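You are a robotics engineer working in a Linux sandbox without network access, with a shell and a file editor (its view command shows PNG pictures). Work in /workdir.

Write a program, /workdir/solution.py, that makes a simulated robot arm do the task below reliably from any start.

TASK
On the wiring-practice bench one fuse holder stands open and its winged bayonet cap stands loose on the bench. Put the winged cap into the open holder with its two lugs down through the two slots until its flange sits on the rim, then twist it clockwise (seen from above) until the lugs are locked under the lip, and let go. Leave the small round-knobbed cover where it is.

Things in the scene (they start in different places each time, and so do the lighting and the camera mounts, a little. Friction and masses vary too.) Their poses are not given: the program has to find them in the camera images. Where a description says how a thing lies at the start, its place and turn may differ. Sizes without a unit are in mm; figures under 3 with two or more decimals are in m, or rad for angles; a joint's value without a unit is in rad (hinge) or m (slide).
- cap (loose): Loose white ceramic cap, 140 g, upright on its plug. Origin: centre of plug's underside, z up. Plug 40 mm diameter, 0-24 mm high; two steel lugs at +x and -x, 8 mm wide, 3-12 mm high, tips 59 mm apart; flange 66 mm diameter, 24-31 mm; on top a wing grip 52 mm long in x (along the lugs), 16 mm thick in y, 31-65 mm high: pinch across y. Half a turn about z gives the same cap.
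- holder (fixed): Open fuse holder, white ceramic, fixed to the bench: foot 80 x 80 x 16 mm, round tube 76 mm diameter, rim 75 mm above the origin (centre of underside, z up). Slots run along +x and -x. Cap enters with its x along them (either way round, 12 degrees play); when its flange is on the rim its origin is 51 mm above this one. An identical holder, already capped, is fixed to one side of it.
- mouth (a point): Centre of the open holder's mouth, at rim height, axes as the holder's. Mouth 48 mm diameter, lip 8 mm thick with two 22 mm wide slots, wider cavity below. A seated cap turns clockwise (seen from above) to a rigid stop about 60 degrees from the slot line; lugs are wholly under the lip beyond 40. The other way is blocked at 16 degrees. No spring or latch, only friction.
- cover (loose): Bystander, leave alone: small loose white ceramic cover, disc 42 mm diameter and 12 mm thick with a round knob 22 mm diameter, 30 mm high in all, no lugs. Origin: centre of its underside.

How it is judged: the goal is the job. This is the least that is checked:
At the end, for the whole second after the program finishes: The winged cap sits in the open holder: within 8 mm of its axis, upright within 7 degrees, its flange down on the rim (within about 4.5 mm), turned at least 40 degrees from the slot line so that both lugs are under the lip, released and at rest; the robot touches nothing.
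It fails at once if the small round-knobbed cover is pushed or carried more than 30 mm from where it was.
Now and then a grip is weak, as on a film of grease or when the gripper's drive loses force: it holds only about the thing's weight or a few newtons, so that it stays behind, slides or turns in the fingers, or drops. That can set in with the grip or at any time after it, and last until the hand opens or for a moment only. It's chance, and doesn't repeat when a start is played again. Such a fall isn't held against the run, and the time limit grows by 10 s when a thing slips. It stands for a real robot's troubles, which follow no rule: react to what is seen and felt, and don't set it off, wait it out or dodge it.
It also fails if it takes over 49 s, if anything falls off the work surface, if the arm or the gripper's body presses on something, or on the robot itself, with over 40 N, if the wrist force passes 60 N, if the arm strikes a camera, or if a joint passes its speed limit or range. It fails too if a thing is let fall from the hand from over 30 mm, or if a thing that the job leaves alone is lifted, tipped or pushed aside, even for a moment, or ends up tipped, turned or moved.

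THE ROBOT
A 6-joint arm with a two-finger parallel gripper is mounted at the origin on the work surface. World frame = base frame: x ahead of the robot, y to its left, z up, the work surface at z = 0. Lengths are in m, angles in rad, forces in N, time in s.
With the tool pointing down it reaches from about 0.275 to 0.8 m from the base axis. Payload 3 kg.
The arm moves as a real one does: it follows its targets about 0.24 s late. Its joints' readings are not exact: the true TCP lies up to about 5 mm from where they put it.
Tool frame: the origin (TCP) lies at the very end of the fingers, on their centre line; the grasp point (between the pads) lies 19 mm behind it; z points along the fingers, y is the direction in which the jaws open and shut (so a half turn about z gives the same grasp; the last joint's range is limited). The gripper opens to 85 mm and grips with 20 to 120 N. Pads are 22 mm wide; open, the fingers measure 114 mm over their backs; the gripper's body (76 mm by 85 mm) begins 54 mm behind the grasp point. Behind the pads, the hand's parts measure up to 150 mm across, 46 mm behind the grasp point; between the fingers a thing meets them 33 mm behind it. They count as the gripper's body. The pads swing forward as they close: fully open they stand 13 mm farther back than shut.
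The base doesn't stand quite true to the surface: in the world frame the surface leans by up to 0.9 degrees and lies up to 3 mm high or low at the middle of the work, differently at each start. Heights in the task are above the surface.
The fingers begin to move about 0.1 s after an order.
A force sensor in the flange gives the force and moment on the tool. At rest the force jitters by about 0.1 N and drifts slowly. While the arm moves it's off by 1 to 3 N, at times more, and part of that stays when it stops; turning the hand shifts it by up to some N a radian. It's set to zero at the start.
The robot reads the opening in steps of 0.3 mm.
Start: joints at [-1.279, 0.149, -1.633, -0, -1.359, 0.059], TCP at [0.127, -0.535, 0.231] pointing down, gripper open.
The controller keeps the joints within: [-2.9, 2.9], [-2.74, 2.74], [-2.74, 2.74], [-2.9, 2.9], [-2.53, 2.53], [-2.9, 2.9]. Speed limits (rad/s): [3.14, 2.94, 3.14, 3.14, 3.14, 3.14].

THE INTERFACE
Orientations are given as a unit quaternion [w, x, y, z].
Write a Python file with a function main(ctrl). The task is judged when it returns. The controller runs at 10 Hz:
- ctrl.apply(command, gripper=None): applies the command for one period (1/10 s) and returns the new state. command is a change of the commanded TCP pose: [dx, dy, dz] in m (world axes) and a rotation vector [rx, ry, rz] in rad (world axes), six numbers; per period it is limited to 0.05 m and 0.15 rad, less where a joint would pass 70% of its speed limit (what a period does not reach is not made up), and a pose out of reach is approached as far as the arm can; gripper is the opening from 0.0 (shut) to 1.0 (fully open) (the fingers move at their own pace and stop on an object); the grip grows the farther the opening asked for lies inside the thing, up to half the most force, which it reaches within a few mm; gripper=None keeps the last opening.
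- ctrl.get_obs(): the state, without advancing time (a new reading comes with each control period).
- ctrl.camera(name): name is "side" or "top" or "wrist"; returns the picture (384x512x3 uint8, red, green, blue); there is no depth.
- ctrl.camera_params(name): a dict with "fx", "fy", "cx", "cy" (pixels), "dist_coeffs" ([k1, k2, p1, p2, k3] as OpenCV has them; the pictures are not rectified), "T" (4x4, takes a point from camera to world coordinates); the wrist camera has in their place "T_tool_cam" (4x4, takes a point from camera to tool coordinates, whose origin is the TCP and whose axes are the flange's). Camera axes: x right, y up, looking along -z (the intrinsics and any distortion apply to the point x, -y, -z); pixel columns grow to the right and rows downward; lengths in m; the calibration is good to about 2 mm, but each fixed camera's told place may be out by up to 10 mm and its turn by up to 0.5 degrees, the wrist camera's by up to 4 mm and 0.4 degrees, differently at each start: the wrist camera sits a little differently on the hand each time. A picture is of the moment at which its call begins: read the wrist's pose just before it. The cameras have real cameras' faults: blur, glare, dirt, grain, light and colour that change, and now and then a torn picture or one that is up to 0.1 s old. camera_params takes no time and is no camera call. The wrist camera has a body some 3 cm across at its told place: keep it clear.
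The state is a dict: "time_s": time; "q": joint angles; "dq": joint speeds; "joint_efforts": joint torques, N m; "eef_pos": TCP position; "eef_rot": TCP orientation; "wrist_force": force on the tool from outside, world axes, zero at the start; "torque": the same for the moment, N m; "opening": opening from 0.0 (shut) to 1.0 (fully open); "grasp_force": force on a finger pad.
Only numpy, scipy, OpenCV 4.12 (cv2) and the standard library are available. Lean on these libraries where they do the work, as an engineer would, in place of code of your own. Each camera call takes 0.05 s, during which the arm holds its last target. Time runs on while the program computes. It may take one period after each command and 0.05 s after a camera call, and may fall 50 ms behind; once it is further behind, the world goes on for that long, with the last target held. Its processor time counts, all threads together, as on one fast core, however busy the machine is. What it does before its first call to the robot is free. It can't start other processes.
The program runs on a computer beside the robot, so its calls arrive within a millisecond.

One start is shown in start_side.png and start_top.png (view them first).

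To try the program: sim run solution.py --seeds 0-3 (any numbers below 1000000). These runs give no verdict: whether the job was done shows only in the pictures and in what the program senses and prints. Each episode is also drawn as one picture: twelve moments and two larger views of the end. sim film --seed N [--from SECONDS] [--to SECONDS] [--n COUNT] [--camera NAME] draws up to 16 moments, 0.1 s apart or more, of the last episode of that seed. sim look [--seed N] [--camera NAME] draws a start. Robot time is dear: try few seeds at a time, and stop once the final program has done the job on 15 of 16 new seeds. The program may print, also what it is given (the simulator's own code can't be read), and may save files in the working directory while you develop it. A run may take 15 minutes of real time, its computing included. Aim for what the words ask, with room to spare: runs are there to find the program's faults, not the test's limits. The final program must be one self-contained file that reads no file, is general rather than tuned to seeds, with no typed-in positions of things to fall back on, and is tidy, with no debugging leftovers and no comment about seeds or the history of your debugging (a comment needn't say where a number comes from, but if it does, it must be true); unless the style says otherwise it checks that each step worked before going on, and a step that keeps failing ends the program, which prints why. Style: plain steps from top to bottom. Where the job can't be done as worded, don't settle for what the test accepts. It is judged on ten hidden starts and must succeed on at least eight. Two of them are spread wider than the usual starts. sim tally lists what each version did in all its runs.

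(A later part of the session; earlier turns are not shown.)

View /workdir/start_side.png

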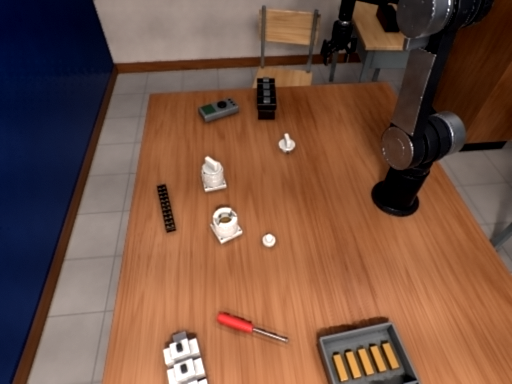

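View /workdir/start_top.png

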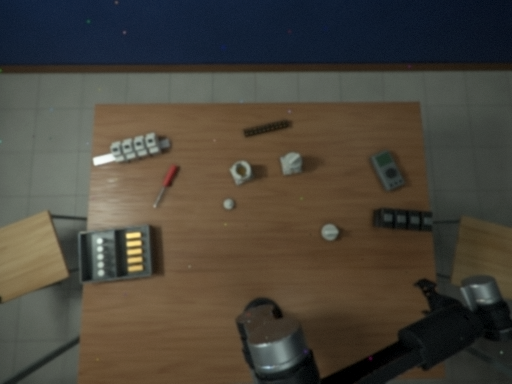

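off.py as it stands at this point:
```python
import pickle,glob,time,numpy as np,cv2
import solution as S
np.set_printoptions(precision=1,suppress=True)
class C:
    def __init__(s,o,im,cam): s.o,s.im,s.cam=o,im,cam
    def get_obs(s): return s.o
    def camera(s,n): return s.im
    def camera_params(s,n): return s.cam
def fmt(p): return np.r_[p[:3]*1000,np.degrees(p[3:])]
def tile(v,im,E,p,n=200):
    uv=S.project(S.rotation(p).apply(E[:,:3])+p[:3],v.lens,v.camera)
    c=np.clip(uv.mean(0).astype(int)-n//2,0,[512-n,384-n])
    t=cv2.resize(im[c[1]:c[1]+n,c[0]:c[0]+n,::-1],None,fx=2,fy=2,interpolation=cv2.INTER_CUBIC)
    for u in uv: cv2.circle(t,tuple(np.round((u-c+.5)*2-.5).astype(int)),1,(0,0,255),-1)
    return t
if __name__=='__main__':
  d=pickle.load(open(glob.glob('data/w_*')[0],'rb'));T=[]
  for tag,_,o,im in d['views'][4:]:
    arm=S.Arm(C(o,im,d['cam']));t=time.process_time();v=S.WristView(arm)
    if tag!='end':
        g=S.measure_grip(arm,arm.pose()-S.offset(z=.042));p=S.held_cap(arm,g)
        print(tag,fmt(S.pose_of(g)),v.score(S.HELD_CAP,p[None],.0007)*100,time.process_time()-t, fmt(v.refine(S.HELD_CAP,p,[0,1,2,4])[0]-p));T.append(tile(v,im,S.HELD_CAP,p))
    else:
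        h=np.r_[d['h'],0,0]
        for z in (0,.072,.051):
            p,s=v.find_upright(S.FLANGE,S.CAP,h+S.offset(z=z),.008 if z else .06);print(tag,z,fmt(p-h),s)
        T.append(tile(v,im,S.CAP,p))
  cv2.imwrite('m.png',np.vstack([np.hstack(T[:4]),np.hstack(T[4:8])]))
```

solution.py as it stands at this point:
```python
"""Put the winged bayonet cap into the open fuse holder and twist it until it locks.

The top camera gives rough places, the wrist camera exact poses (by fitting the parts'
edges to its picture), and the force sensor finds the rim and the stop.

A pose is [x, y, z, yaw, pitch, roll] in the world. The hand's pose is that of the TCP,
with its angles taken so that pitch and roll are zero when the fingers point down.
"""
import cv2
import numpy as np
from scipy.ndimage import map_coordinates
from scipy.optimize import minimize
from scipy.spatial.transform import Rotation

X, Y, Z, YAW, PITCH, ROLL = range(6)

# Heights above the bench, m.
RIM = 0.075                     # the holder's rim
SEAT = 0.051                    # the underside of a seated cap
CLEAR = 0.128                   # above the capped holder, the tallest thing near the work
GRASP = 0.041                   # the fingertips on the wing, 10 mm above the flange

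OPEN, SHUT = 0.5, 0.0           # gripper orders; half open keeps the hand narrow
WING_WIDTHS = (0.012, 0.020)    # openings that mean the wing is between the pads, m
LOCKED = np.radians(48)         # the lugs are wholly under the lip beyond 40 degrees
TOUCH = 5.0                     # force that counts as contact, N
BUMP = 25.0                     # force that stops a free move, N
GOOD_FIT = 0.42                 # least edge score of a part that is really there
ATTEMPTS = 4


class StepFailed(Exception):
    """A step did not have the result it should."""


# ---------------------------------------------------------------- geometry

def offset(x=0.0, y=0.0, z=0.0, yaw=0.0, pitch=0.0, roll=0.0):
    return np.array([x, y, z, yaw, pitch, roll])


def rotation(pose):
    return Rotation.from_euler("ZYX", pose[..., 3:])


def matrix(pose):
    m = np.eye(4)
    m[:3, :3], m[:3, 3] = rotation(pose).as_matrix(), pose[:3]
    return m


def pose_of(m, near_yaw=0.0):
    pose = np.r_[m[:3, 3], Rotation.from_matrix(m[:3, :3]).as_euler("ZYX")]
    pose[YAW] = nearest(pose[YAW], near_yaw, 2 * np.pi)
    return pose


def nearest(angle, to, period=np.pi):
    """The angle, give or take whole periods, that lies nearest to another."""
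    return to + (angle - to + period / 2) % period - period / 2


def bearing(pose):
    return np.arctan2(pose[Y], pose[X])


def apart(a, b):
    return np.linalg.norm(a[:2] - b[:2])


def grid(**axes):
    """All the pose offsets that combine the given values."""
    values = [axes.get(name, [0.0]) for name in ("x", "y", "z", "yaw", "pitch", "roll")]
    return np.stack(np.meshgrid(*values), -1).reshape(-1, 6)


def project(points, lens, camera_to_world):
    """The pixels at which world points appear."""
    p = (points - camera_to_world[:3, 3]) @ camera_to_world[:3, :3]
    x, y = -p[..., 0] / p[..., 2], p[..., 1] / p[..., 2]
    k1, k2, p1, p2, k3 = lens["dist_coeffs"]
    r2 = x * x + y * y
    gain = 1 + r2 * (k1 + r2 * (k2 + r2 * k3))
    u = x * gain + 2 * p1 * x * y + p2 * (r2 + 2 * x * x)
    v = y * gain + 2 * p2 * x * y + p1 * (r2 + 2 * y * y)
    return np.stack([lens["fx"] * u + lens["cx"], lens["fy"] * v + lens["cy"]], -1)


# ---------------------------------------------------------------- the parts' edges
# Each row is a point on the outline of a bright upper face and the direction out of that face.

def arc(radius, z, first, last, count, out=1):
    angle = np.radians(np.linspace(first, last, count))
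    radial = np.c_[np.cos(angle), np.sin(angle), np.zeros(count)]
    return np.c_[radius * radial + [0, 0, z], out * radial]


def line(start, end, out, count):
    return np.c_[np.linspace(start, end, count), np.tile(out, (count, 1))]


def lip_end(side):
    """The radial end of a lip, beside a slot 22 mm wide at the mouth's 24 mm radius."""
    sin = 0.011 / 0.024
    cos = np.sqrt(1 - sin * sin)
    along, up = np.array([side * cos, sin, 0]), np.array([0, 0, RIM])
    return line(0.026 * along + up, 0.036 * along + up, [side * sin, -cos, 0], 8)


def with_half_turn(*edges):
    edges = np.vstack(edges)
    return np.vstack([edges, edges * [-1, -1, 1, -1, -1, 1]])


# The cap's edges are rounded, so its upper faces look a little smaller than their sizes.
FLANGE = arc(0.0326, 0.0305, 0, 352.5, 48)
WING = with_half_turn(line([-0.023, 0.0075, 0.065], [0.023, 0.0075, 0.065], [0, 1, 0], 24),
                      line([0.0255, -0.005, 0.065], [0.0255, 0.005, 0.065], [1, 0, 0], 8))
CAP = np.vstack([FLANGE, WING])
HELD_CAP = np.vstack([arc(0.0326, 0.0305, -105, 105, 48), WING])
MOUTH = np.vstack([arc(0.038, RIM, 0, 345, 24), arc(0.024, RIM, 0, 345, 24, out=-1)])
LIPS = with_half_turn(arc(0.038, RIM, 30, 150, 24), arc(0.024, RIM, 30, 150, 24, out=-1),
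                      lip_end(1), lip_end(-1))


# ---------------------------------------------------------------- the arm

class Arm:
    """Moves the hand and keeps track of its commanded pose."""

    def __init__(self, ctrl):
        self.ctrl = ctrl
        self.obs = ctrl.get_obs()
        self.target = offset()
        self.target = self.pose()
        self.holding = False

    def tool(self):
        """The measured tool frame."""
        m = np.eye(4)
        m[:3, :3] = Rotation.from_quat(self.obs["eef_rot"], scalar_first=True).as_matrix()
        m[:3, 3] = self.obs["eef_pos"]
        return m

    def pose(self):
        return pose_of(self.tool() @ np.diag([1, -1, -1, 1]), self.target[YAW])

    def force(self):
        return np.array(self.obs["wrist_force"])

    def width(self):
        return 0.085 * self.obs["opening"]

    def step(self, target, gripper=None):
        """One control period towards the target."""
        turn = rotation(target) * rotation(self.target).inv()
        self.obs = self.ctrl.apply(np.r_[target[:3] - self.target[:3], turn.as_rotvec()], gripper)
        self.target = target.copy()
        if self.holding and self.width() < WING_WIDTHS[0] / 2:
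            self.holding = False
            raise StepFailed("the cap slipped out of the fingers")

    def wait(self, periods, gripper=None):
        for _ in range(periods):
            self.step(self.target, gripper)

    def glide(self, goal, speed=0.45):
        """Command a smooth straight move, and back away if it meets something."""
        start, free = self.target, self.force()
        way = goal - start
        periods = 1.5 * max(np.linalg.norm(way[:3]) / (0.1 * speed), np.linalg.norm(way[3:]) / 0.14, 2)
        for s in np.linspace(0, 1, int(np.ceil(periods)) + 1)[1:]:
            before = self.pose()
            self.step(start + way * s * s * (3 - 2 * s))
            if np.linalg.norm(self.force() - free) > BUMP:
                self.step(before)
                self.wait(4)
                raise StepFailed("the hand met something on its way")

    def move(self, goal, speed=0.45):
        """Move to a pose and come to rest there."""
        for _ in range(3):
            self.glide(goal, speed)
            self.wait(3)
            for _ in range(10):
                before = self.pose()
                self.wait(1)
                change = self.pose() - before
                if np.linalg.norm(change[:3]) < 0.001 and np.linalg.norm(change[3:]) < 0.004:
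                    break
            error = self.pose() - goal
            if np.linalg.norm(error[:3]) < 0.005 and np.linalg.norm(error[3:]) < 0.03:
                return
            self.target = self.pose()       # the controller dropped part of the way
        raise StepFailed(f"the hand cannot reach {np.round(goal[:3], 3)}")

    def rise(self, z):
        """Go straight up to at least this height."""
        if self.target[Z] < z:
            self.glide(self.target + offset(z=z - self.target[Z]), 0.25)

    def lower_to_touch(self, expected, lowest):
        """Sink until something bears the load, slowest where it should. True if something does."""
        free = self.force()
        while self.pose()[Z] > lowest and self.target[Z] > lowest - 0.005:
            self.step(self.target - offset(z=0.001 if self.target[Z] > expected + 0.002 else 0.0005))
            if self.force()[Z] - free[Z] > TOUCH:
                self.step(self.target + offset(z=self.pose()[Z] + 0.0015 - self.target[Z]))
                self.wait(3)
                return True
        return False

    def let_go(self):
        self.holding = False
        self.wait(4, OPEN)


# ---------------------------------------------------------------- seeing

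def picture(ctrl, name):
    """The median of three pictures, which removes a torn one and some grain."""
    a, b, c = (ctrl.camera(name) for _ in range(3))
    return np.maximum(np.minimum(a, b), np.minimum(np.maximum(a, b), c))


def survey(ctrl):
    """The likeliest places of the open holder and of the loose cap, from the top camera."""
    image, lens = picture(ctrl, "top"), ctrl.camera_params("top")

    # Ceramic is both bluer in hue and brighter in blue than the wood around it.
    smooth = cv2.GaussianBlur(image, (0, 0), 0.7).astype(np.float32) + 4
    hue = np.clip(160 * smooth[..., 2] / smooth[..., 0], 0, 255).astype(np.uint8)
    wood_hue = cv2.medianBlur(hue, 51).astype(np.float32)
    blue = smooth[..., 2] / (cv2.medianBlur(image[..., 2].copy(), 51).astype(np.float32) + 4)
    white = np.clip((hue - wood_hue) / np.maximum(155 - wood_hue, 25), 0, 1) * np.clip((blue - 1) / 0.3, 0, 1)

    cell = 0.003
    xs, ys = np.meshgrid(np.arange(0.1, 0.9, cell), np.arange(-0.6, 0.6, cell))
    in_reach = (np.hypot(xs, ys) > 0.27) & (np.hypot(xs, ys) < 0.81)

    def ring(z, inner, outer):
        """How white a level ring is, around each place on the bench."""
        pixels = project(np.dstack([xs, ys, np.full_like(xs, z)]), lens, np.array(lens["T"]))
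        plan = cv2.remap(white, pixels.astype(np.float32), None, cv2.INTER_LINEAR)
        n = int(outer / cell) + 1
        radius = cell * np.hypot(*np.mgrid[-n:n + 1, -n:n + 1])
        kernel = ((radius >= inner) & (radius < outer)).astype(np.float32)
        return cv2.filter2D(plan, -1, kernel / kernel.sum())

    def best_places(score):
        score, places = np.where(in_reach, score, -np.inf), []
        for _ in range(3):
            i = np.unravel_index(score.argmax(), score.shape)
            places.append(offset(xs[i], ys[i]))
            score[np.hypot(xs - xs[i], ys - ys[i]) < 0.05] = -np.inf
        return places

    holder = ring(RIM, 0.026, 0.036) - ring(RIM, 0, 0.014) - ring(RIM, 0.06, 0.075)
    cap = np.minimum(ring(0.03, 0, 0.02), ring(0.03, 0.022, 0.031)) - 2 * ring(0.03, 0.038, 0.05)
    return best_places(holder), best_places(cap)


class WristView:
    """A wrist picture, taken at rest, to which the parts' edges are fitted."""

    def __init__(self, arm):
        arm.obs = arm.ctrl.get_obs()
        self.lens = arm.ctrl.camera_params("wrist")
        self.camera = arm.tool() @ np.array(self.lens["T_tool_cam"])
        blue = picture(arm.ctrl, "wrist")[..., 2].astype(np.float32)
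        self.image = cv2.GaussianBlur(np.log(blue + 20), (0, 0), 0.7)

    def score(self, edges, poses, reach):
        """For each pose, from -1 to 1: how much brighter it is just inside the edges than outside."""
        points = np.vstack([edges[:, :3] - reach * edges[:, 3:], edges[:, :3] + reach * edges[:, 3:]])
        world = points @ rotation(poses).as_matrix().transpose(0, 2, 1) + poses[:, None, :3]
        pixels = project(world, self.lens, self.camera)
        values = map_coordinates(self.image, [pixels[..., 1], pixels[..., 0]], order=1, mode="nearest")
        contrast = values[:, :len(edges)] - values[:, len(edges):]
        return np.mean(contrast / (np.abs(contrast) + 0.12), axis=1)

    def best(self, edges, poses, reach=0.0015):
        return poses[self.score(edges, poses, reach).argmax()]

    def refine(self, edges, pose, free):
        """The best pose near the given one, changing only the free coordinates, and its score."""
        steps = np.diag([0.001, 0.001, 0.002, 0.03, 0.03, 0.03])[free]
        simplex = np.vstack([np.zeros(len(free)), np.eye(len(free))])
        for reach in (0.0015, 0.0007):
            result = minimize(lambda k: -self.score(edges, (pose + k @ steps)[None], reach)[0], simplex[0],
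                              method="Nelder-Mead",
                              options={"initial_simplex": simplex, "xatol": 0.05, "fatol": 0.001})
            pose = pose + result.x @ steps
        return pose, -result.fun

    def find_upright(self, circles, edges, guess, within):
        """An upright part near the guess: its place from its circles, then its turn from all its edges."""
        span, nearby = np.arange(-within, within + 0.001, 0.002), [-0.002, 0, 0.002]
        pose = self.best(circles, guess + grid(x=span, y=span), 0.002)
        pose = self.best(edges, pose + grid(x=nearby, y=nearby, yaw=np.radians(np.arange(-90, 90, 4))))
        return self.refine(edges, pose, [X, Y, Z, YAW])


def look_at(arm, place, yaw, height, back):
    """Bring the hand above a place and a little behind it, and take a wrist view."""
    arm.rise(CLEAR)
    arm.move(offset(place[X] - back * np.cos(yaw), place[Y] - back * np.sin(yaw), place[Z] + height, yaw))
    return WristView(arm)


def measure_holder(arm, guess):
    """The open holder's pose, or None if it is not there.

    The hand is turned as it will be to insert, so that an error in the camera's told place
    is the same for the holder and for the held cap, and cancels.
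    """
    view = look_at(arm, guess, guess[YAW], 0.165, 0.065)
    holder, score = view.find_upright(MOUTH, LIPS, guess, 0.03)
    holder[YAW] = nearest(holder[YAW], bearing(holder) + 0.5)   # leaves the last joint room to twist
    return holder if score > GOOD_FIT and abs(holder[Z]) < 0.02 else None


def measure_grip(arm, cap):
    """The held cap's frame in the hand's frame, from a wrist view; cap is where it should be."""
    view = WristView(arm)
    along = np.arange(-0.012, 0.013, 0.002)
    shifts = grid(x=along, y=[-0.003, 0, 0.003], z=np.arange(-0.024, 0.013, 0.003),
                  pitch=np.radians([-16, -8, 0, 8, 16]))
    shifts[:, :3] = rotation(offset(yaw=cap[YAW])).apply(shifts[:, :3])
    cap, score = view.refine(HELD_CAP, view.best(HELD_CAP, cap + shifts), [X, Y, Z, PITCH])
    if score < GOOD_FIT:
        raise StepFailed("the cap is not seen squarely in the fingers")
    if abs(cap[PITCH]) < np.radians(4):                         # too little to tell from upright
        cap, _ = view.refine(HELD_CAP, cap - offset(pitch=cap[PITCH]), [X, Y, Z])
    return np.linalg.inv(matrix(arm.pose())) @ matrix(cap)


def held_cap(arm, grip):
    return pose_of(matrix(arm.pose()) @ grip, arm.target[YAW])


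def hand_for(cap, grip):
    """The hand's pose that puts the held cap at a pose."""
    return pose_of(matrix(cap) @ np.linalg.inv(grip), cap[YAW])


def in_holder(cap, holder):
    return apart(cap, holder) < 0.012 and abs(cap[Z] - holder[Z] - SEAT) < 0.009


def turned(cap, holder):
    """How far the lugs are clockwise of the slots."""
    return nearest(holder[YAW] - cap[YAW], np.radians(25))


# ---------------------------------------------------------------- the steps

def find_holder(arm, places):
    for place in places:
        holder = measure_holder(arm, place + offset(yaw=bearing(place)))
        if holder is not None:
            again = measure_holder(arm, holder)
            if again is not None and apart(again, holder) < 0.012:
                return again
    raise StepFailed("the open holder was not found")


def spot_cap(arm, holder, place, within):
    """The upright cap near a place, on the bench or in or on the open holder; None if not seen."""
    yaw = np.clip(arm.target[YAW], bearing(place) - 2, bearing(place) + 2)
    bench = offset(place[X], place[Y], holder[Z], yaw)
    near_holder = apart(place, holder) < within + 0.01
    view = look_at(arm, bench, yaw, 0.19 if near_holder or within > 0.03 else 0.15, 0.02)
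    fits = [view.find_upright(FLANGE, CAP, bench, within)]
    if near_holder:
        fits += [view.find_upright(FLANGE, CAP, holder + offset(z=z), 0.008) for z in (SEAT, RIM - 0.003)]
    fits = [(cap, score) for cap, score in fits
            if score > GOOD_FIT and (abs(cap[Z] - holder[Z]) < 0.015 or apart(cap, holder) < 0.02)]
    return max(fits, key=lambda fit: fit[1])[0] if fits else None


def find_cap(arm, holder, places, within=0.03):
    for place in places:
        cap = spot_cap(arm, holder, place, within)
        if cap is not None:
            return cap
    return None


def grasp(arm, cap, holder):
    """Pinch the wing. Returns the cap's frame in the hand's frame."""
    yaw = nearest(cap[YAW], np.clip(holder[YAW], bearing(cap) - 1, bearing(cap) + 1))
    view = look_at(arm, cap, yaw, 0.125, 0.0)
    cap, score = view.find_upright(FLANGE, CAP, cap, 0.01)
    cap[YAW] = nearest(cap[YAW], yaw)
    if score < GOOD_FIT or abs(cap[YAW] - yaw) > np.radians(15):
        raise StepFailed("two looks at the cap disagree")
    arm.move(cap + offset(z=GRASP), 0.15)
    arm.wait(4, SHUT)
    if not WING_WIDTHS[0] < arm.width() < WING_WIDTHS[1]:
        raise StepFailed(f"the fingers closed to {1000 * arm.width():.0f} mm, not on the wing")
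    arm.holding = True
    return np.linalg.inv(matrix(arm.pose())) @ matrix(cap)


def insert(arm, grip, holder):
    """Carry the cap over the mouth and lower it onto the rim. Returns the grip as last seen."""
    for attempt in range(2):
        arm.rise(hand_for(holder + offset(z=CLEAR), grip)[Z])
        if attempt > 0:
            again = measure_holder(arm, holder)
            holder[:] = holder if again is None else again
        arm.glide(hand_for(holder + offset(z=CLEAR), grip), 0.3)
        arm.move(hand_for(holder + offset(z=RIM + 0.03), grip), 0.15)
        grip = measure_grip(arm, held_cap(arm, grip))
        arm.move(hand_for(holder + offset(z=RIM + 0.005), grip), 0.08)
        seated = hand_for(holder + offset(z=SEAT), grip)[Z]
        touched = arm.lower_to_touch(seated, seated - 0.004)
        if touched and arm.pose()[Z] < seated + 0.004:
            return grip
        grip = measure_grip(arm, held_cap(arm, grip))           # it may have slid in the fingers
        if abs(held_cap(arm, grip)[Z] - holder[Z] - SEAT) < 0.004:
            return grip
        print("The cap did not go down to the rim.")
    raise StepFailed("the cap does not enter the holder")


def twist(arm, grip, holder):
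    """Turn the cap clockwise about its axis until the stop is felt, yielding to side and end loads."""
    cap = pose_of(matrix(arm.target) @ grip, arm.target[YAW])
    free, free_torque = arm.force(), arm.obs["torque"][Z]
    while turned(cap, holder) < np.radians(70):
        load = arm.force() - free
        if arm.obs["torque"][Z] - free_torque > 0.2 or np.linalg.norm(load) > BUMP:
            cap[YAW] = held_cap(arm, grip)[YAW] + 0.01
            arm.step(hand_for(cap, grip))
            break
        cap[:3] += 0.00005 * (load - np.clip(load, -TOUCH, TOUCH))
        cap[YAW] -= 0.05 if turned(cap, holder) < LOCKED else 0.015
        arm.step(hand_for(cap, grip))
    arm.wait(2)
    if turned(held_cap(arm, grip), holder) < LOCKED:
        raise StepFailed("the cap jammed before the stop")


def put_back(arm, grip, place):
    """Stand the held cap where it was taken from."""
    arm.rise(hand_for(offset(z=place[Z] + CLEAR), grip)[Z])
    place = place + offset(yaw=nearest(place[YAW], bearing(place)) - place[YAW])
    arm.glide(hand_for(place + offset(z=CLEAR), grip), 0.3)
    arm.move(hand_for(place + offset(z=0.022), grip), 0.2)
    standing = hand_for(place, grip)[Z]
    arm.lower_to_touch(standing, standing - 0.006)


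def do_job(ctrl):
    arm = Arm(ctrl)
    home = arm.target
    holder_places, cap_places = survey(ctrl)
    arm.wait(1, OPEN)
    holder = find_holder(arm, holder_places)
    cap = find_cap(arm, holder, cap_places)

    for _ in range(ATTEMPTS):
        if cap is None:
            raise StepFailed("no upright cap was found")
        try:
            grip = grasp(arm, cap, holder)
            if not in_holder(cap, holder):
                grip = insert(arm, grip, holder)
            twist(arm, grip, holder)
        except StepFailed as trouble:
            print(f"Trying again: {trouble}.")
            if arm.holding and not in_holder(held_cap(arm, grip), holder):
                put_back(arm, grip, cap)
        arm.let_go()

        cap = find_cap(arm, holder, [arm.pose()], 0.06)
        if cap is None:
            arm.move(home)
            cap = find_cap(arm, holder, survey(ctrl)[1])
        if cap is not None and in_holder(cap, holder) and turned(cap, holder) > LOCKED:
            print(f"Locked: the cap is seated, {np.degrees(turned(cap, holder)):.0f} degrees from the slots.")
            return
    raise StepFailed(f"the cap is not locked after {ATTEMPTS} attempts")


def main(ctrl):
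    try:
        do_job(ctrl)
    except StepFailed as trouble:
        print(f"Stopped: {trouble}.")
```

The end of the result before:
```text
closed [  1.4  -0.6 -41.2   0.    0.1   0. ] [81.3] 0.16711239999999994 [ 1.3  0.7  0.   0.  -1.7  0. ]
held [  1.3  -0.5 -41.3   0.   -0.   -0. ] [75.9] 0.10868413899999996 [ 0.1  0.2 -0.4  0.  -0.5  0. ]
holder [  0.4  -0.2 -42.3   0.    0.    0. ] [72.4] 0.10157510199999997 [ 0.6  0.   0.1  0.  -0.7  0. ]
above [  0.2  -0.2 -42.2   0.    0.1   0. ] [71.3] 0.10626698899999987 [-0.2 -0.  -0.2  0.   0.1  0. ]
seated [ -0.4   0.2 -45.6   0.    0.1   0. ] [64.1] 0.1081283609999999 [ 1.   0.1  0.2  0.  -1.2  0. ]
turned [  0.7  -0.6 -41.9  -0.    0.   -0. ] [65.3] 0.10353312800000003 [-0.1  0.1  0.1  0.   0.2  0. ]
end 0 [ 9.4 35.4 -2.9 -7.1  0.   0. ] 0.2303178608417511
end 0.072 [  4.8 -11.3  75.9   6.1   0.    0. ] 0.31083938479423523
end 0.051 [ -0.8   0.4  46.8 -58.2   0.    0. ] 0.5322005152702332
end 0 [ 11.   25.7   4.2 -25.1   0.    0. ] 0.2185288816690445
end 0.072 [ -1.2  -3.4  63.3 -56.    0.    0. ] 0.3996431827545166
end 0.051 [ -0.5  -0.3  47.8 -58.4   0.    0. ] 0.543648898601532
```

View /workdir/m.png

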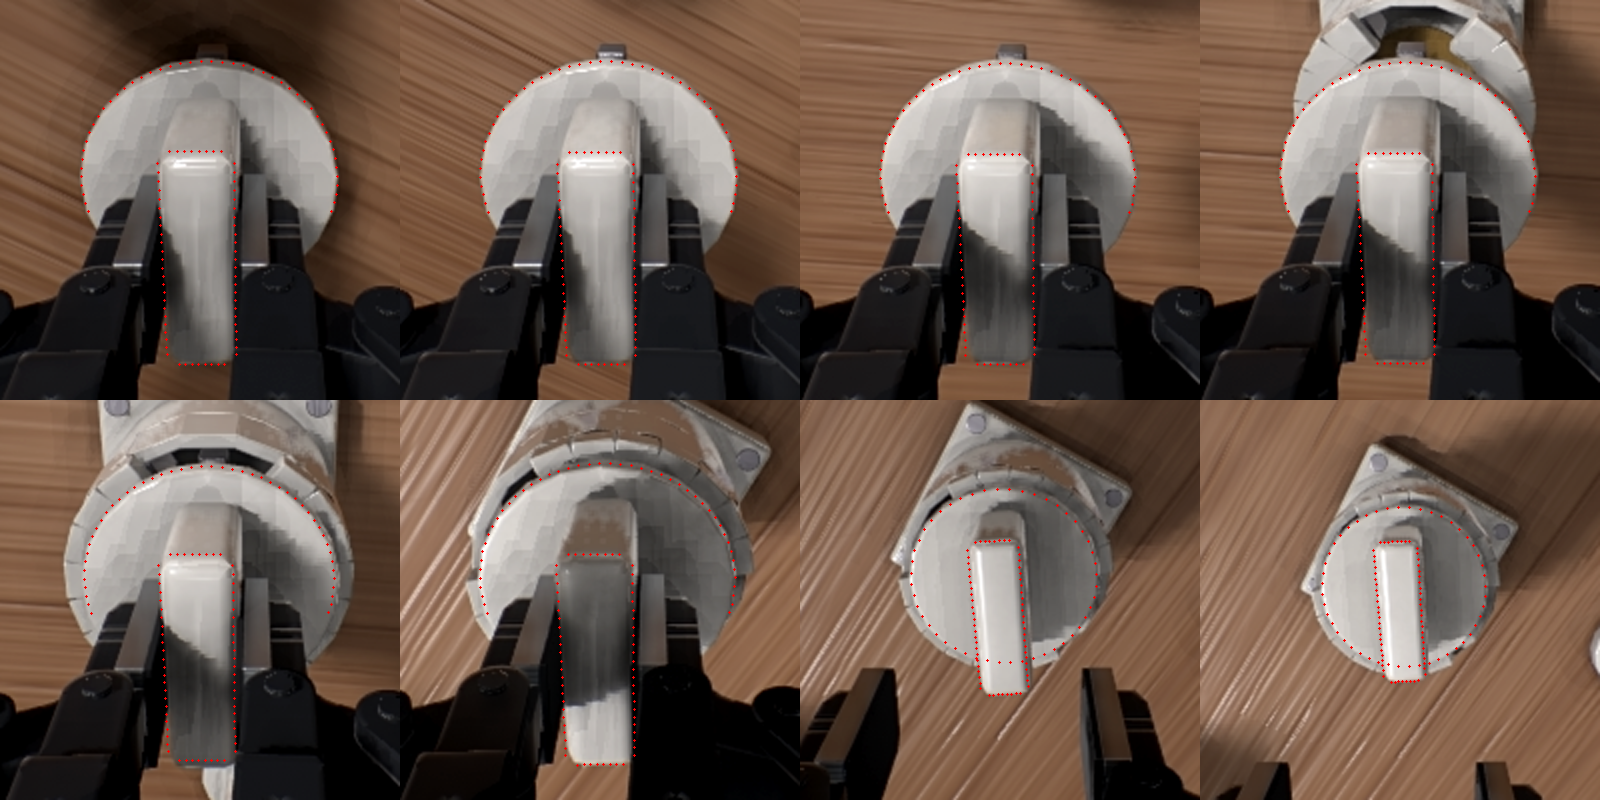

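```bash
cd /workdir; cat > harness_base.py <<'E'
import numpy as np, pickle, types, time
np.set_printoptions(precision=1,suppress=True)
def fmt(p): return np.r_[p[:3]*1000,np.degrees(p[3:])]
def run(ctrl,fault=None):
    S=types.ModuleType('S');exec(open('solution.py').read(),S.__dict__)
    rec=dict(views=[],log=[],fits=[]);st=dict(stage='',t0=0,count={})
    now=lambda: ctrl.get_obs()['time_s']
    class W:
        def __getattr__(s,n): return getattr(ctrl,n)
        def apply(s,c,g=None):
            if fault: c,g=fault(st,ctrl.get_obs(),c,g)
            o=ctrl.apply(c,g);rec['log'].append((st['stage'],c,g,o));return o
    pic=S.picture
    def picture(c,n):
        o=ctrl.get_obs();im=pic(c,n);rec['views'].append((n,st['stage'],o,im,ctrl.camera_params(n)));return im
    S.picture=picture
    ref=S.WristView.refine
    def refine(s,e,p,f):
        r=ref(s,e,p,f);nm=[k for k,v in S.__dict__.items() if v is e]
        rec['fits'].append((len(rec['views'])-1,e,r[0],r[1],nm))
        if r[1]>.33: print('    %.1f'%now(),nm,fmt(r[0]),round(r[1],2))
        return r
    S.WristView.refine=refine
    def wrap(o,n):
        f=getattr(o,n)
        def g(*a,**k):
            old=st['stage'];st['stage']=n;st['t0']=t=now();st['count'][n]=st['count'].get(n,0)+1
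            r=f(*a,**k);st['stage']=old
            ex=''
            if n=='lower_to_touch': ex='%s z-expected %.1f'%(r,(a[0].pose()[2]-a[1])*1000)
            if n=='measure_grip': ex=fmt(S.pose_of(r))
            print('  %s %.1f-%.1f'%(n,t,now()),ex);return r
        setattr(o,n,g)
    for n in 'find_holder find_cap grasp insert twist put_back measure_grip stand_up'.split():
        if hasattr(S,n): wrap(S,n)
    wrap(S.Arm,'lower_to_touch')
    try: S.main(W())
    finally:
        fn='data/r_%d.pkl'%(time.time()*10%1e7);print(fn);pickle.dump(rec,open(fn,'wb'))
E
cat > h.py <<'E'
def main(ctrl):
    g={};exec(open('harness_base.py').read(),g);g['run'](ctrl)
E
cat > show.py <<'E'
import sys,pickle,numpy as np,cv2,solution as S
from off import *
rows=[]
for f in sys.argv[1:]:
    d=pickle.load(open(f,'rb'));best={}
    for i,e,p,s,nm in d['fits']:
        if i not in best or s>best[i][2]: best[i]=(e,p,s)
    T=[]
    for i,(e,p,s) in best.items():
        n,stage,o,im,cam=d['views'][i];v=S.WristView(S.Arm(C(o,im,cam)))
        t=cv2.resize(tile(v,im,e,p),(300,300),interpolation=cv2.INTER_AREA);cv2.putText(t,'%s %.1f %.2f'%(stage,o['time_s'],s),(3,14),0,.5,(0,255,0),1);T.append(t)
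    T+=[T[0]*0]*(-len(T)%6)
    rows+=[np.hstack(T[i:i+6]) for i in range(0,len(T),6)]
cv2.imwrite('m.png',np.vstack(rows))
E
for s in 0 9 21 32; do sim run h.py --seeds $s; done; python3 show.py $(ls -tr data/r_*|tail -4)
```

View /workdir/m.png

```text
seed 0: ran (37.32 s, 0.47 s of it while the program computed)
  peaks (forces smoothed over 0.04 s; joint_speed as a share of its limit): {'wrist_N': 16.41, 'joint_speed': 0.44}
  printed:
        3.6 ['LIPS'] [645.   66.1   5.8 -28.1   0.    0. ] 0.53
        5.0 ['LIPS'] [644.6  67.1   5.9 -28.1   0.    0. ] 0.6
      find_holder 0.3-5.0 
        6.3 ['CAP'] [450.9  91.5   5.6 -80.6   0.    0. ] 0.46
      find_cap 5.0-6.3 
        8.1 ['CAP'] [451.   92.2   6.8 -80.6   0.    0. ] 0.46
      grasp 6.3-9.8 
        12.6 ['HELD_CAP'] [643.4  67.6 110.6 -28.1   1.6   0.1] 0.57
        12.6 ['HELD_CAP'] [644.7  67.  110.1 -28.1   0.    0.1] 0.54
      measure_grip 12.3-12.6 [ -2.6  -1.3 -45.7   0.1   0.3  -0.1]
      lower_to_touch 13.4-18.0 True z-expected -3.0
      insert 9.8-18.0 
      twist 18.0-21.5 
      find_cap 21.9-23.5 
      find_cap 27.0-36.0 
    Stopped: no upright cap was found.
    data/r_2152223.pkl
seed 0 drawn, picture: /workdir/pics/film_7_0.png
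1 run
seed 9: ran (24.32 s, 0.47 s of it while the program computed)
  peaks (forces smoothed over 0.04 s; joint_speed as a share of its limit): {'wrist_N': 12.63, 'joint_speed': 0.39}
  printed:
        3.3 ['LIPS'] [557.2   7.4   1.7  14.9   0.    0. ] 0.67
        4.5 ['LIPS'] [558.2   8.1   2.3  15.5   0.    0. ] 0.66
      find_holder 0.4-4.5 
        5.6 ['CAP'] [444.1 -80.1  -0.  -46.1   0.    0. ] 0.59
      find_cap 4.5-5.6 
        7.6 ['CAP'] [441.4 -81.5   1.5 -46.7   0.    0. ] 0.53
      grasp 5.6-9.3 
        12.3 ['HELD_CAP'] [557.8   4.9 107.6  15.5   0.9  -0.1] 0.74
        12.3 ['HELD_CAP'] [558.4   5.1 107.5  15.5   0.   -0.1] 0.74
      measure_grip 12.1-12.3 [ -1.5  -1.9 -43.3  -0.    0.2  -0. ]
      lower_to_touch 13.2-17.8 True z-expected -3.5
      insert 9.3-17.8 
      twist 17.8-21.0 
        23.0 ['CAP'] [556.    8.   47.8 -43.4   0.    0. ] 0.46
      find_cap 21.4-23.0 
    Locked: the cap is seated, 59 degrees from the slots.
    data/r_2152493.pkl
seed 9 drawn, picture: /workdir/pics/film_8_9.png
1 run
seed 21: ran (27.42 s, 0.52 s of it while the program computed)
  peaks (forces smoothed over 0.04 s; joint_speed as a share of its limit): {'wrist_N': 12.2, 'joint_speed': 0.43}
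  printed:
        5.2 ['LIPS'] [624.9  75.4   2.6 -23.8   0.    0. ] 0.72
        6.6 ['LIPS'] [624.3  74.4   1.2 -24.4   0.    0. ] 0.7
      find_holder 0.4-6.6 
        7.7 ['CAP'] [522.6 114.3   0.2  55.    0.    0. ] 0.67
      find_cap 6.6-7.7 
        9.9 ['CAP'] [523.6 118.6   3.3  56.8   0.    0. ] 0.73
      grasp 7.7-11.6 
        15.1 ['HELD_CAP'] [622.1  75.7 104.3 -24.5   1.6   0.1] 0.67
        15.1 ['HELD_CAP'] [623.1  75.3 104.  -24.5   0.    0.1] 0.66
      measure_grip 14.8-15.1 [ -1.6   0.  -45.5   0.    0.1   0. ]
      lower_to_touch 16.0-20.6 True z-expected -4.2
      insert 11.6-20.6 
      twist 20.6-24.1 
        26.1 ['CAP'] [621.4  73.7  50.8 -86.6   0.    0. ] 0.54
        26.1 ['CAP'] [620.4  71.8  68.5 -80.6   0.    0. ] 0.4
      find_cap 24.5-26.1 
    Locked: the cap is seated, 62 degrees from the slots.
    data/r_2152810.pkl
seed 21 drawn, picture: /workdir/pics/film_9_21.png
1 run
seed 32: ran (25.17 s, 0.32 s of it while the program computed)
  peaks (forces smoothed over 0.04 s; joint_speed as a share of its limit): {'wrist_N': 16.91, 'joint_speed': 0.39}
  printed:
        3.5 ['LIPS'] [703.3 -23.    7.6 -10.5   0.    0. ] 0.73
        4.6 ['LIPS'] [703.3 -22.8   6.5 -11.1   0.    0. ] 0.74
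      find_holder 0.4-4.6 
        6.4 ['CAP'] [423.8 151.9   0.3  28.6   0.    0. ] 0.6
      find_cap 4.6-6.4 
        8.1 ['CAP'] [424.3 152.6   2.5  28.3   0.    0. ] 0.67
      grasp 6.4-9.8 
        13.3 ['HELD_CAP'] [702.3 -23.2 112.1 -11.1   0.8  -0. ] 0.74
        13.3 ['HELD_CAP'] [702.9 -23.3 111.9 -11.1   0.   -0. ] 0.73
      measure_grip 13.1-13.3 [ -0.9   0.6 -43.1   0.1   0.2   0. ]
      lower_to_touch 14.2-18.9 True z-expected -3.2
      insert 9.8-18.9 
      twist 18.9-22.1 
        23.9 ['CAP'] [702.7 -23.2  52.1 -68.8   0.    0. ] 0.51
        23.9 ['CAP'] [704.  -25.9  73.8 -67.1   0.    0. ] 0.36
      find_cap 22.4-23.9 
    Locked: the cap is seated, 58 degrees from the slots.
    data/r_2153094.pkl
seed 32 drawn, picture: /workdir/pics/film_10_32.png
1 run
```

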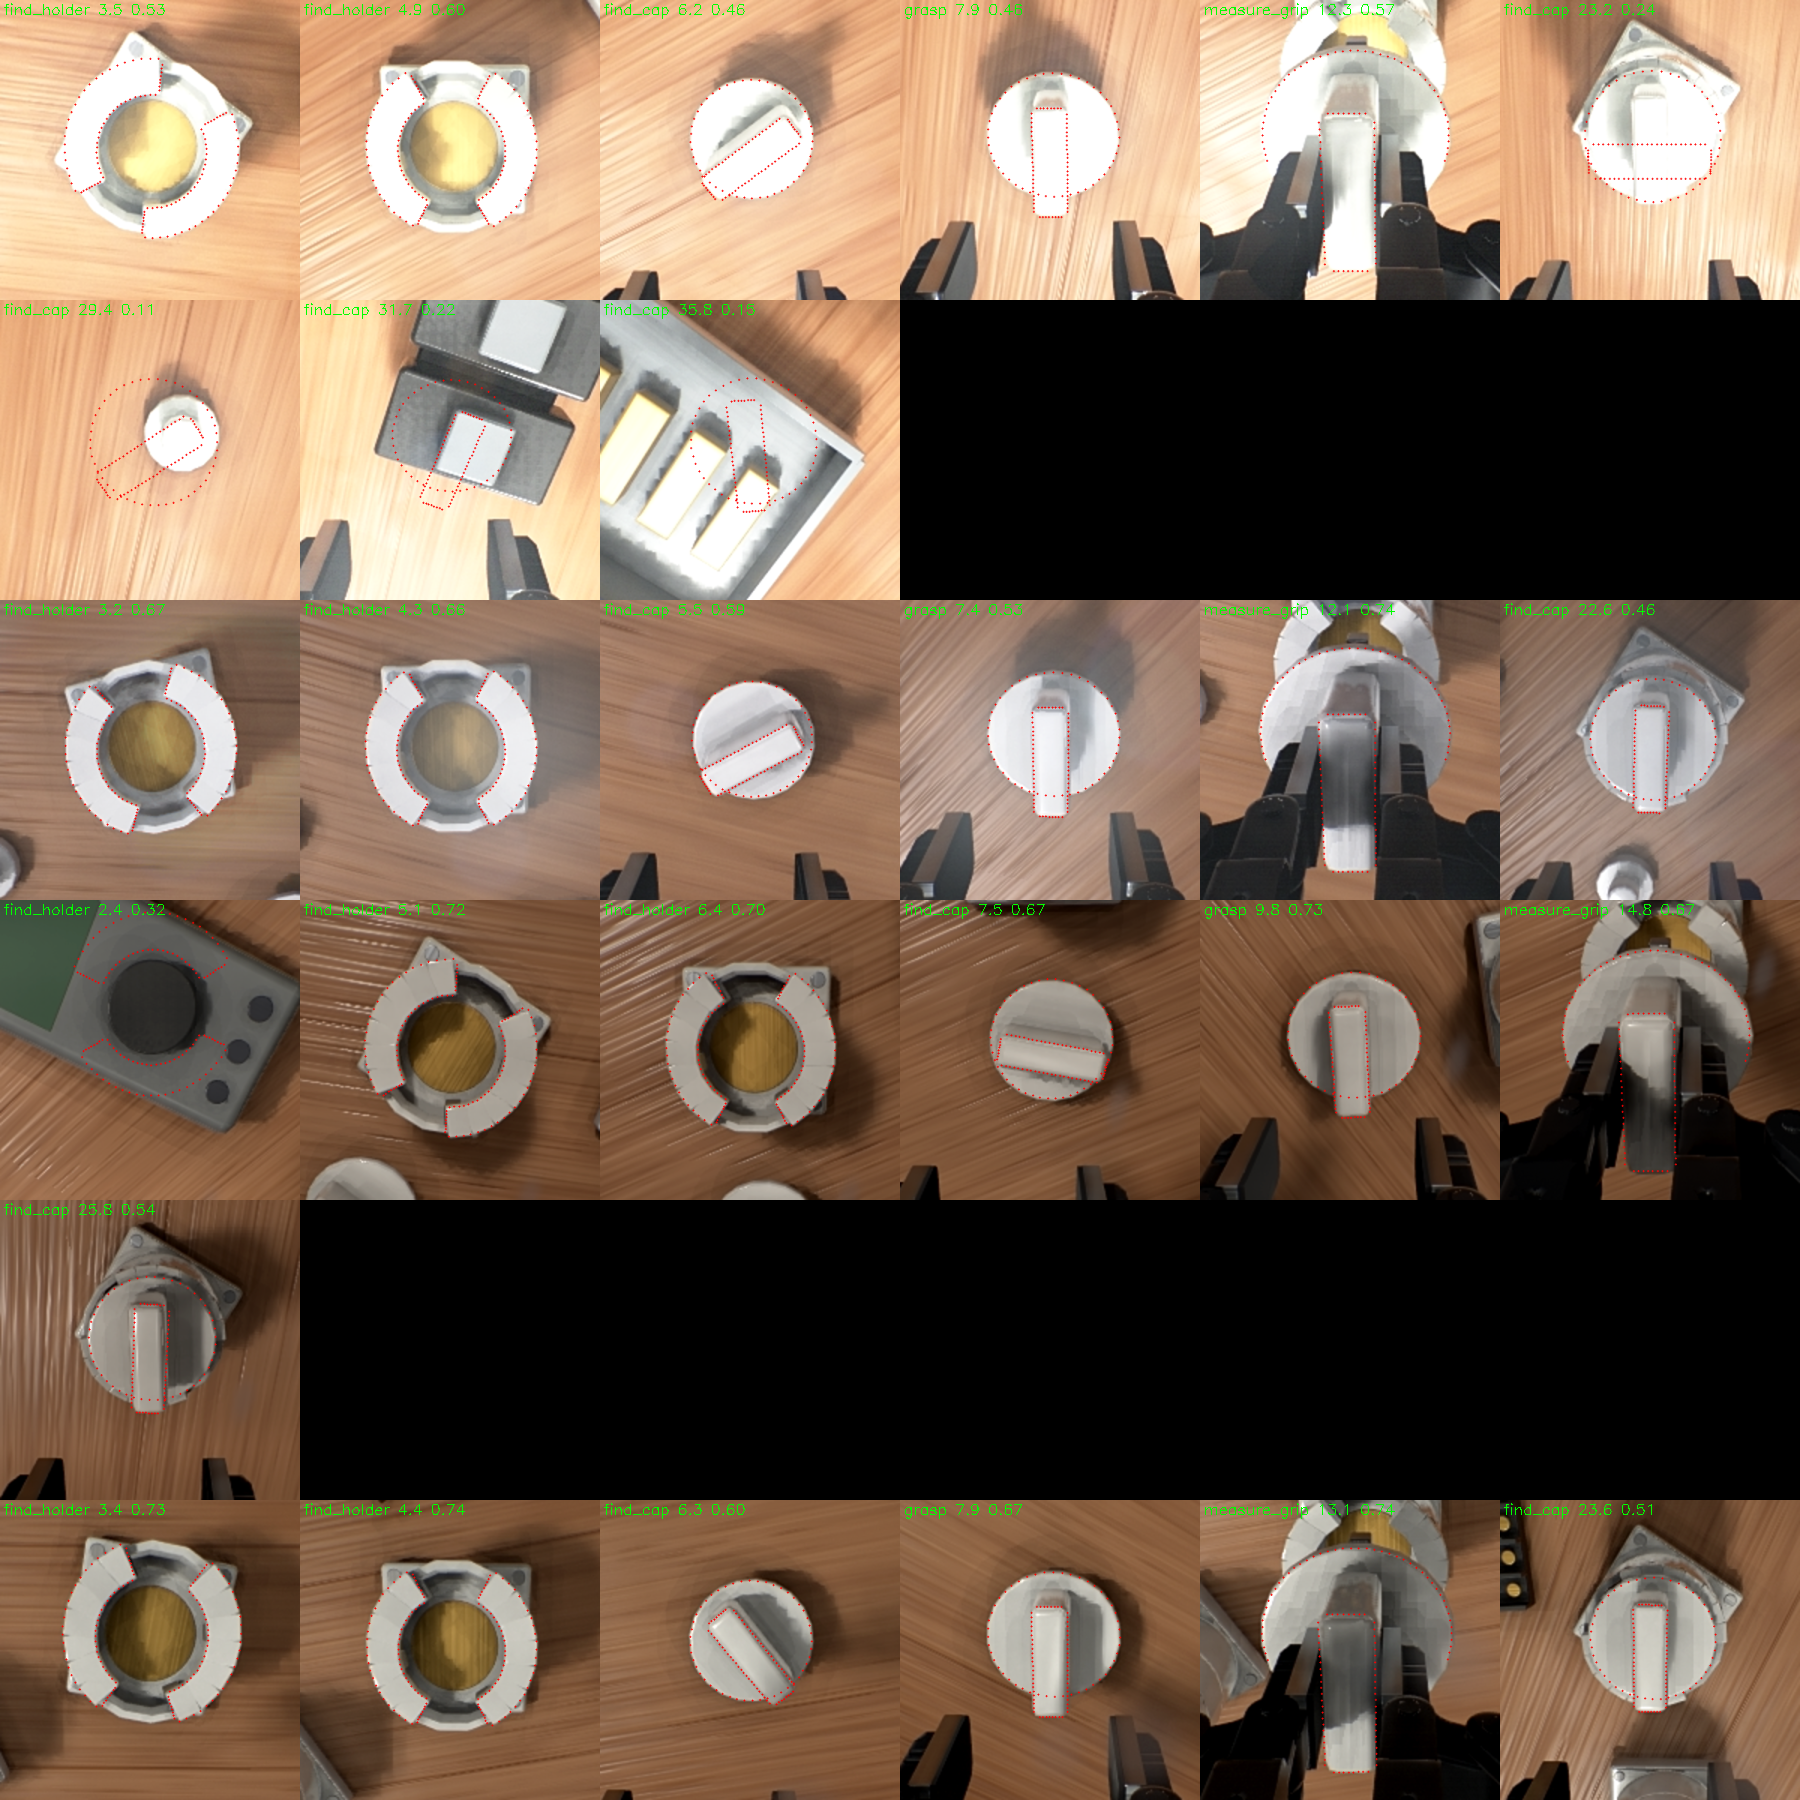

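```bash
cd /workdir; cat > ev.py <<'E'
import sys,pickle,glob,numpy as np,cv2,solution as S
from off import *
from scipy.ndimage import map_coordinates
def mk(c,sat):
    def score(self, edges, poses, reach):
        points = np.vstack([edges[:, :3] - reach * edges[:, 3:], edges[:, :3] + reach * edges[:, 3:]])
        world = points @ S.rotation(poses).as_matrix().transpose(0, 2, 1) + poses[:, None, :3]
        pixels = S.project(world, self.lens, self.camera)
        v = map_coordinates(self.image, [pixels[..., 1], pixels[..., 0]], order=1, mode="nearest")
        d = v[:, :len(edges)] - v[:, len(edges):]
        return np.mean(d / (np.abs(d) + c), axis=1)
    return score
def mkinit(mode):
    def init(self,arm):
        self.lens = arm.ctrl.camera_params("wrist")
        self.camera = arm.tool() @ np.array(self.lens["T_tool_cam"])
        b = arm.ctrl.camera("wrist")[..., 2].astype(np.float32)
        f=np.log(b+20)
        if mode: f=f-mode*np.log(270-b)
        self.image = cv2.GaussianBlur(f, (0, 0), 0.7)
    return init
W2=S.with_half_turn(S.line([-0.022, 0.0075, 0.064], [0.022, 0.0075, 0.064], [0, 1, 0], 24),S.line([0.0253, -0.005, 0.064], [0.0253, 0.005, 0.064], [1, 0, 0], 8))
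S.CAP=np.vstack([S.FLANGE,W2]);S.HELD_CAP=np.vstack([S.HELD_CAP[:48],W2])
for c,mode in((.12,0),(.06,0),(.12,.3),(.2,.6)):
  S.WristView.score=mk(c,0);S.WristView.__init__=mkinit(mode);print('==',c,mode)
  for f in sorted(glob.glob('data/r_*')):
    d=pickle.load(open(f,'rb'));seen=set();out=[]
    H=[p for i,e,p,s,nm in d['fits'] if nm==['LIPS'] and s>.45][-1]
    L=[o for st,_,_,o in d['log'] if st=='lower_to_touch'];zt=min(o['eef_pos'][2] for o in L)
    for i,e,p,s,nm in d['fits']:
        if i in seen: continue
        seen.add(i);n,stage,o,im,cam=d['views'][i];arm=S.Arm(C(o,im,cam));v=S.WristView(arm)
        if nm==['LIPS']: q,s=v.find_upright(S.MOUTH,S.LIPS,p*[1,1,0,0,0,0],.01);out.append('H%.2f z%.1f'%(s,q[2]*1e3));H2=q
        elif nm==['HELD_CAP']:
            q,s=v.refine(S.HELD_CAP,p*[1,1,1,1,0,0],[0,1,2]);g=S.pose_of(np.linalg.inv(S.matrix(arm.pose()))@S.matrix(q))
            out.append('G%.2f x%.1f dz%.1f'%(s,g[0]*1e3,(zt+g[2]-H2[2]-.051)*1e3))
        elif S.apart(arm.pose(),H)<.03:
            for z in (.051,.072):
                q=v.best(S.CAP,H+S.offset(z=z)+S.grid(x=np.arange(-4,5,2)*1e-3,y=np.arange(-4,5,2)*1e-3,yaw=np.radians(np.arange(-90,90,4))))
                q,s=v.refine(S.CAP,q,[0,1,3]);out.append('E%.2f a%.0f'%(s,np.degrees(S.turned(q,H))))
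            out.append('lips%.2f'%v.refine(S.LIPS,H,[0,1])[1])
        else: q,s=v.find_upright(S.FLANGE,S.CAP,p*[1,1,0,0,0,0],.01);out.append('C%.2f z%.1f'%(s,q[2]*1e3))
    print(' | '.join(out))
E
python3 ev.py
python3 - <<'E'
import pickle,glob,numpy as np
np.set_printoptions(precision=2,suppress=True)
from scipy.spatial.transform import Rotation as R
d=pickle.load(open(sorted(glob.glob('/workdir/data/r_*'))[0],'rb'))
L=[(s,o) for s,c,g,o in d['log'] if s in('lower_to_touch','twist')]
for s,o in L[36:]: print(s[:5],round(o['time_s'],1),o['eef_pos']*1e3,round(R.from_quat(o['eef_rot'],scalar_first=True).as_euler('ZYX',degrees=True)[0],1),o['wrist_force'],o['torque'])
E
```

```text
== 0.12 0
H0.53 z5.7 | H0.60 z6.0 | C0.47 z7.1 | C0.46 z7.9 | G0.55 x-3.3 dz-1.7 | E0.28 a57 | E0.23 a-30 | lips0.15 | C0.13 z5.9 | C0.22 z8.1 | C0.16 z10.0
H0.67 z1.7 | H0.66 z2.3 | C0.61 z0.8 | C0.53 z2.1 | G0.75 x-1.2 dz-2.3 | E0.44 a59 | E0.29 a65 | lips0.15
H0.31 z-3.7 | H0.72 z2.9 | H0.70 z1.1 | C0.69 z1.3 | C0.73 z4.4 | G0.67 x-1.1 dz-2.6 | E0.54 a62 | E0.38 a56 | lips0.22
H0.73 z7.7 | H0.74 z6.4 | C0.60 z0.3 | C0.67 z3.3 | G0.74 x-0.5 dz-1.8 | E0.48 a58 | E0.32 a60 | lips0.23
== 0.06 0
H0.66 z5.7 | H0.73 z5.7 | C0.58 z6.6 | C0.57 z6.3 | G0.67 x-3.2 dz-1.2 | E0.38 a56 | E0.31 a-30 | lips0.20 | C0.16 z-2.1 | C0.28 z7.0 | C0.20 z16.7
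H0.77 z0.5 | H0.78 z2.7 | C0.74 z0.8 | C0.66 z1.7 | G0.85 x-1.1 dz-2.4 | E0.58 a59 | E0.37 a66 | lips0.21
H0.43 z-5.3 | H0.80 z2.5 | H0.78 z1.8 | C0.80 z0.8 | C0.83 z4.6 | G0.76 x-1.4 dz-3.6 | E0.66 a62 | E0.48 a55 | lips0.28
H0.82 z8.0 | H0.83 z6.2 | C0.72 z-0.5 | C0.78 z3.1 | G0.83 x-0.6 dz-1.6 | E0.60 a58 | E0.38 a64 | lips0.30
== 0.12 0.3
H0.72 z5.5 | H0.78 z5.7 | C0.62 z5.9 | C0.63 z3.6 | G0.68 x-3.4 dz-1.4 | E0.44 a57 | E0.31 a-23 | lips0.23 | C0.17 z-4.0 | C0.27 z6.8 | C0.22 z10.5
H0.76 z1.3 | H0.77 z2.5 | C0.72 z0.4 | C0.65 z1.1 | G0.79 x-1.3 dz-2.8 | E0.54 a59 | E0.34 a66 | lips0.19
H0.35 z-5.7 | H0.75 z2.4 | H0.74 z1.1 | C0.73 z0.9 | C0.76 z4.2 | G0.70 x-1.2 dz-2.7 | E0.58 a62 | E0.41 a55 | lips0.23
H0.77 z7.7 | H0.79 z6.4 | C0.65 z0.3 | C0.72 z3.1 | G0.76 x-0.5 dz-1.7 | E0.52 a61 | E0.34 a66 | lips0.26
== 0.2 0.6
H0.72 z5.6 | H0.77 z5.6 | C0.62 z5.8 | C0.63 z3.5 | G0.66 x-3.4 dz-1.4 | E0.44 a57 | E0.31 a-26 | lips0.23 | C0.16 z8.6 | C0.26 z6.2 | C0.21 z10.0
H0.74 z1.4 | H0.75 z2.4 | C0.69 z0.2 | C0.63 z0.8 | G0.74 x-1.7 dz-3.3 | E0.50 a59 | E0.32 a66 | lips0.17
H0.29 z-4.4 | H0.70 z2.5 | H0.69 z1.6 | C0.67 z0.8 | C0.70 z4.1 | G0.64 x-1.2 dz-3.1 | E0.52 a61 | E0.36 a55 | lips0.20
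H0.73 z7.6 | H0.75 z6.5 | C0.60 z0.1 | C0.67 z3.0 | G0.71 x-0.5 dz-1.8 | E0.48 a61 | E0.31 a64 | lips0.23
lower 17.1 [647.43  66.88 101.31] -28.1 [-4.66 -0.89 -0.87] [-0.03  0.17  0.02]
lower 17.2 [647.4   66.89 100.81] -28.1 [-4.85 -0.92 -1.37] [-0.02  0.17  0.02]
lower 17.3 [647.42  66.91 100.3 ] -28.1 [-4.82 -1.22 -1.43] [-0.03  0.17  0.03]
lower 17.4 [647.4   66.89  99.8 ] -28.1 [-4.94 -1.48 -1.75] [-0.04  0.17  0.02]
lower 17.5 [647.46  66.9   99.64] -28.1 [-6.21 -2.22  3.43] [-0.06  0.31  0.03]
lower 17.6 [647.67  66.94  99.55] -28.1 [-7.12 -2.44  6.97] [-0.05  0.46  0.05]
lower 17.7 [647.82  66.93  99.59] -28.1 [-7.9  -1.89  9.24] [-0.03  0.53  0.03]
lower 17.8 [647.78  66.94  99.56] -28.1 [-7.86 -2.32  9.49] [-0.03  0.53  0.03]
lower 17.9 [647.77  66.92  99.56] -28.1 [-7.75 -2.22  9.51] [-0.03  0.53  0.03]
lower 18.0 [647.8   66.92  99.57] -28.1 [-7.88 -2.2   9.22] [-0.02  0.51  0.02]
twist 18.1 [647.76  66.91  99.53] -28.2 [-6.71 -1.86  8.94] [-0.02  0.41  0.09]
twist 18.2 [647.85  66.96  99.56] -29.1 [-5.6  -1.78  8.29] [0.08 0.14 0.09]
twist 18.3 [647.83  66.94  99.58] -31.0 [-4.61 -1.55  8.75] [0.06 0.12 0.09]
twist 18.4 [647.82  66.94  99.59] -33.4 [-4.98 -0.84  9.26] [0.07 0.15 0.07]
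twist 18.5 [647.86  66.95  99.59] -36.0 [-4.48 -0.75  9.18] [0.06 0.15 0.09]
twist 18.6 [647.84  66.92  99.55] -38.8 [-4.72  0.09  8.66] [0.05 0.21 0.09]
twist 18.7 [647.81  66.97  99.58] -41.6 [-4.29 -0.36  8.94] [0.03 0.21 0.08]
twist 18.8 [647.83  66.96  99.6 ] -44.5 [-3.73  0.69  8.95] [0.02 0.2  0.08]
twist 18.9 [647.85  66.9   99.58] -47.3 [-2.56 -0.31  9.19] [0.   0.21 0.08]
twist 19.0 [647.81  66.93  99.56] -50.2 [-2.96 -0.94  8.85] [-0.05  0.26  0.08]
twist 19.1 [647.8   66.93  99.55] -53.0 [-2.91  0.04  9.89] [-0.07  0.28  0.07]
twist 19.2 [647.82  66.94  99.58] -55.9 [-2.55  0.15 10.05] [-0.12  0.27  0.07]
twist 19.3 [647.83  66.9   99.56] -58.8 [-2.84 -0.57  8.99] [-0.11  0.34  0.07]
twist 19.4 [647.9   66.59  99.6 ] -61.6 [-2.14 -0.4   7.22] [-0.08  0.31  0.05]
twist 19.5 [647.89  66.53  99.62] -64.5 [-1.55 -0.55  8.06] [-0.12  0.32  0.07]
twist 19.6 [647.91  66.45  99.63] -67.3 [-1.19 -0.3   7.87] [-0.16  0.34  0.06]
twist 19.7 [647.92  66.41  99.62] -70.2 [-1.8  -1.03  8.14] [-0.2   0.34  0.07]
twist 19.8 [647.74  66.32  99.63] -73.0 [-0.76 -1.4   7.47] [-0.15  0.15  0.05]
twist 19.9 [647.57  66.35  99.66] -75.2 [-0.32 -1.2   7.48] [-0.15  0.22  0.06]
twist 20.0 [647.44  66.3   99.61] -76.7 [-0.55 -0.46  6.88] [-0.13  0.23  0.05]
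twist 20.1 [647.39  66.27  99.59] -77.9 [-0.4  -0.51  7.38] [-0.11  0.24  0.06]
twist 20.2 [647.33  66.26  99.61] -79.0 [-0.53 -1.05  7.36] [-0.13  0.23  0.06]
twist 20.3 [647.28  66.26  99.67] -79.9 [ 0.2  -1.12  7.39] [-0.13  0.21  0.07]
twist 20.4 [647.24  66.29  99.67] -80.8 [ 0.37 -1.26  7.19] [-0.13  0.19  0.05]
twist 20.5 [647.15  66.27  99.65] -81.6 [ 0.36 -1.2   7.11] [-0.12  0.18  0.06]
twist 20.6 [647.08  66.23  99.64] -82.5 [ 0.9  -0.82  6.8 ] [-0.1   0.17  0.05]
twist 20.7 [646.99  66.26  99.62] -83.4 [ 0.73 -0.79  6.78] [-0.11  0.16  0.06]
twist 20.8 [646.93  66.25  99.65] -84.2 [ 0.19 -0.98  7.26] [-0.09  0.18  0.05]
twist 20.9 [646.83  66.24  99.61] -85.1 [-0.17 -0.93  6.34] [-0.08  0.18  0.06]
twist 21.0 [646.84  66.18  99.55] -85.9 [-0.14 -1.   12.44] [-0.09  0.32  0.09]
twist 21.1 [646.85  66.17  99.57] -86.8 [-0.64 -0.8  13.59] [-0.02  0.51  0.13]
twist 21.2 [646.65  66.25  99.56] -87.6 [-1.65  0.03 15.57] [0.22 0.74 0.25]
twist 21.3 [646.64  66.21  99.61] -88.3 [-3.24  0.92 14.98] [0.23 0.86 0.54]
twist 21.4 [646.59  66.21  99.56] -88.3 [-3.6   0.84 15.98] [0.22 0.93 0.47]
twist 21.5 [646.57  66.21  99.54] -87.8 [-3.87  0.79 15.62] [0.26 0.99 0.16]
```

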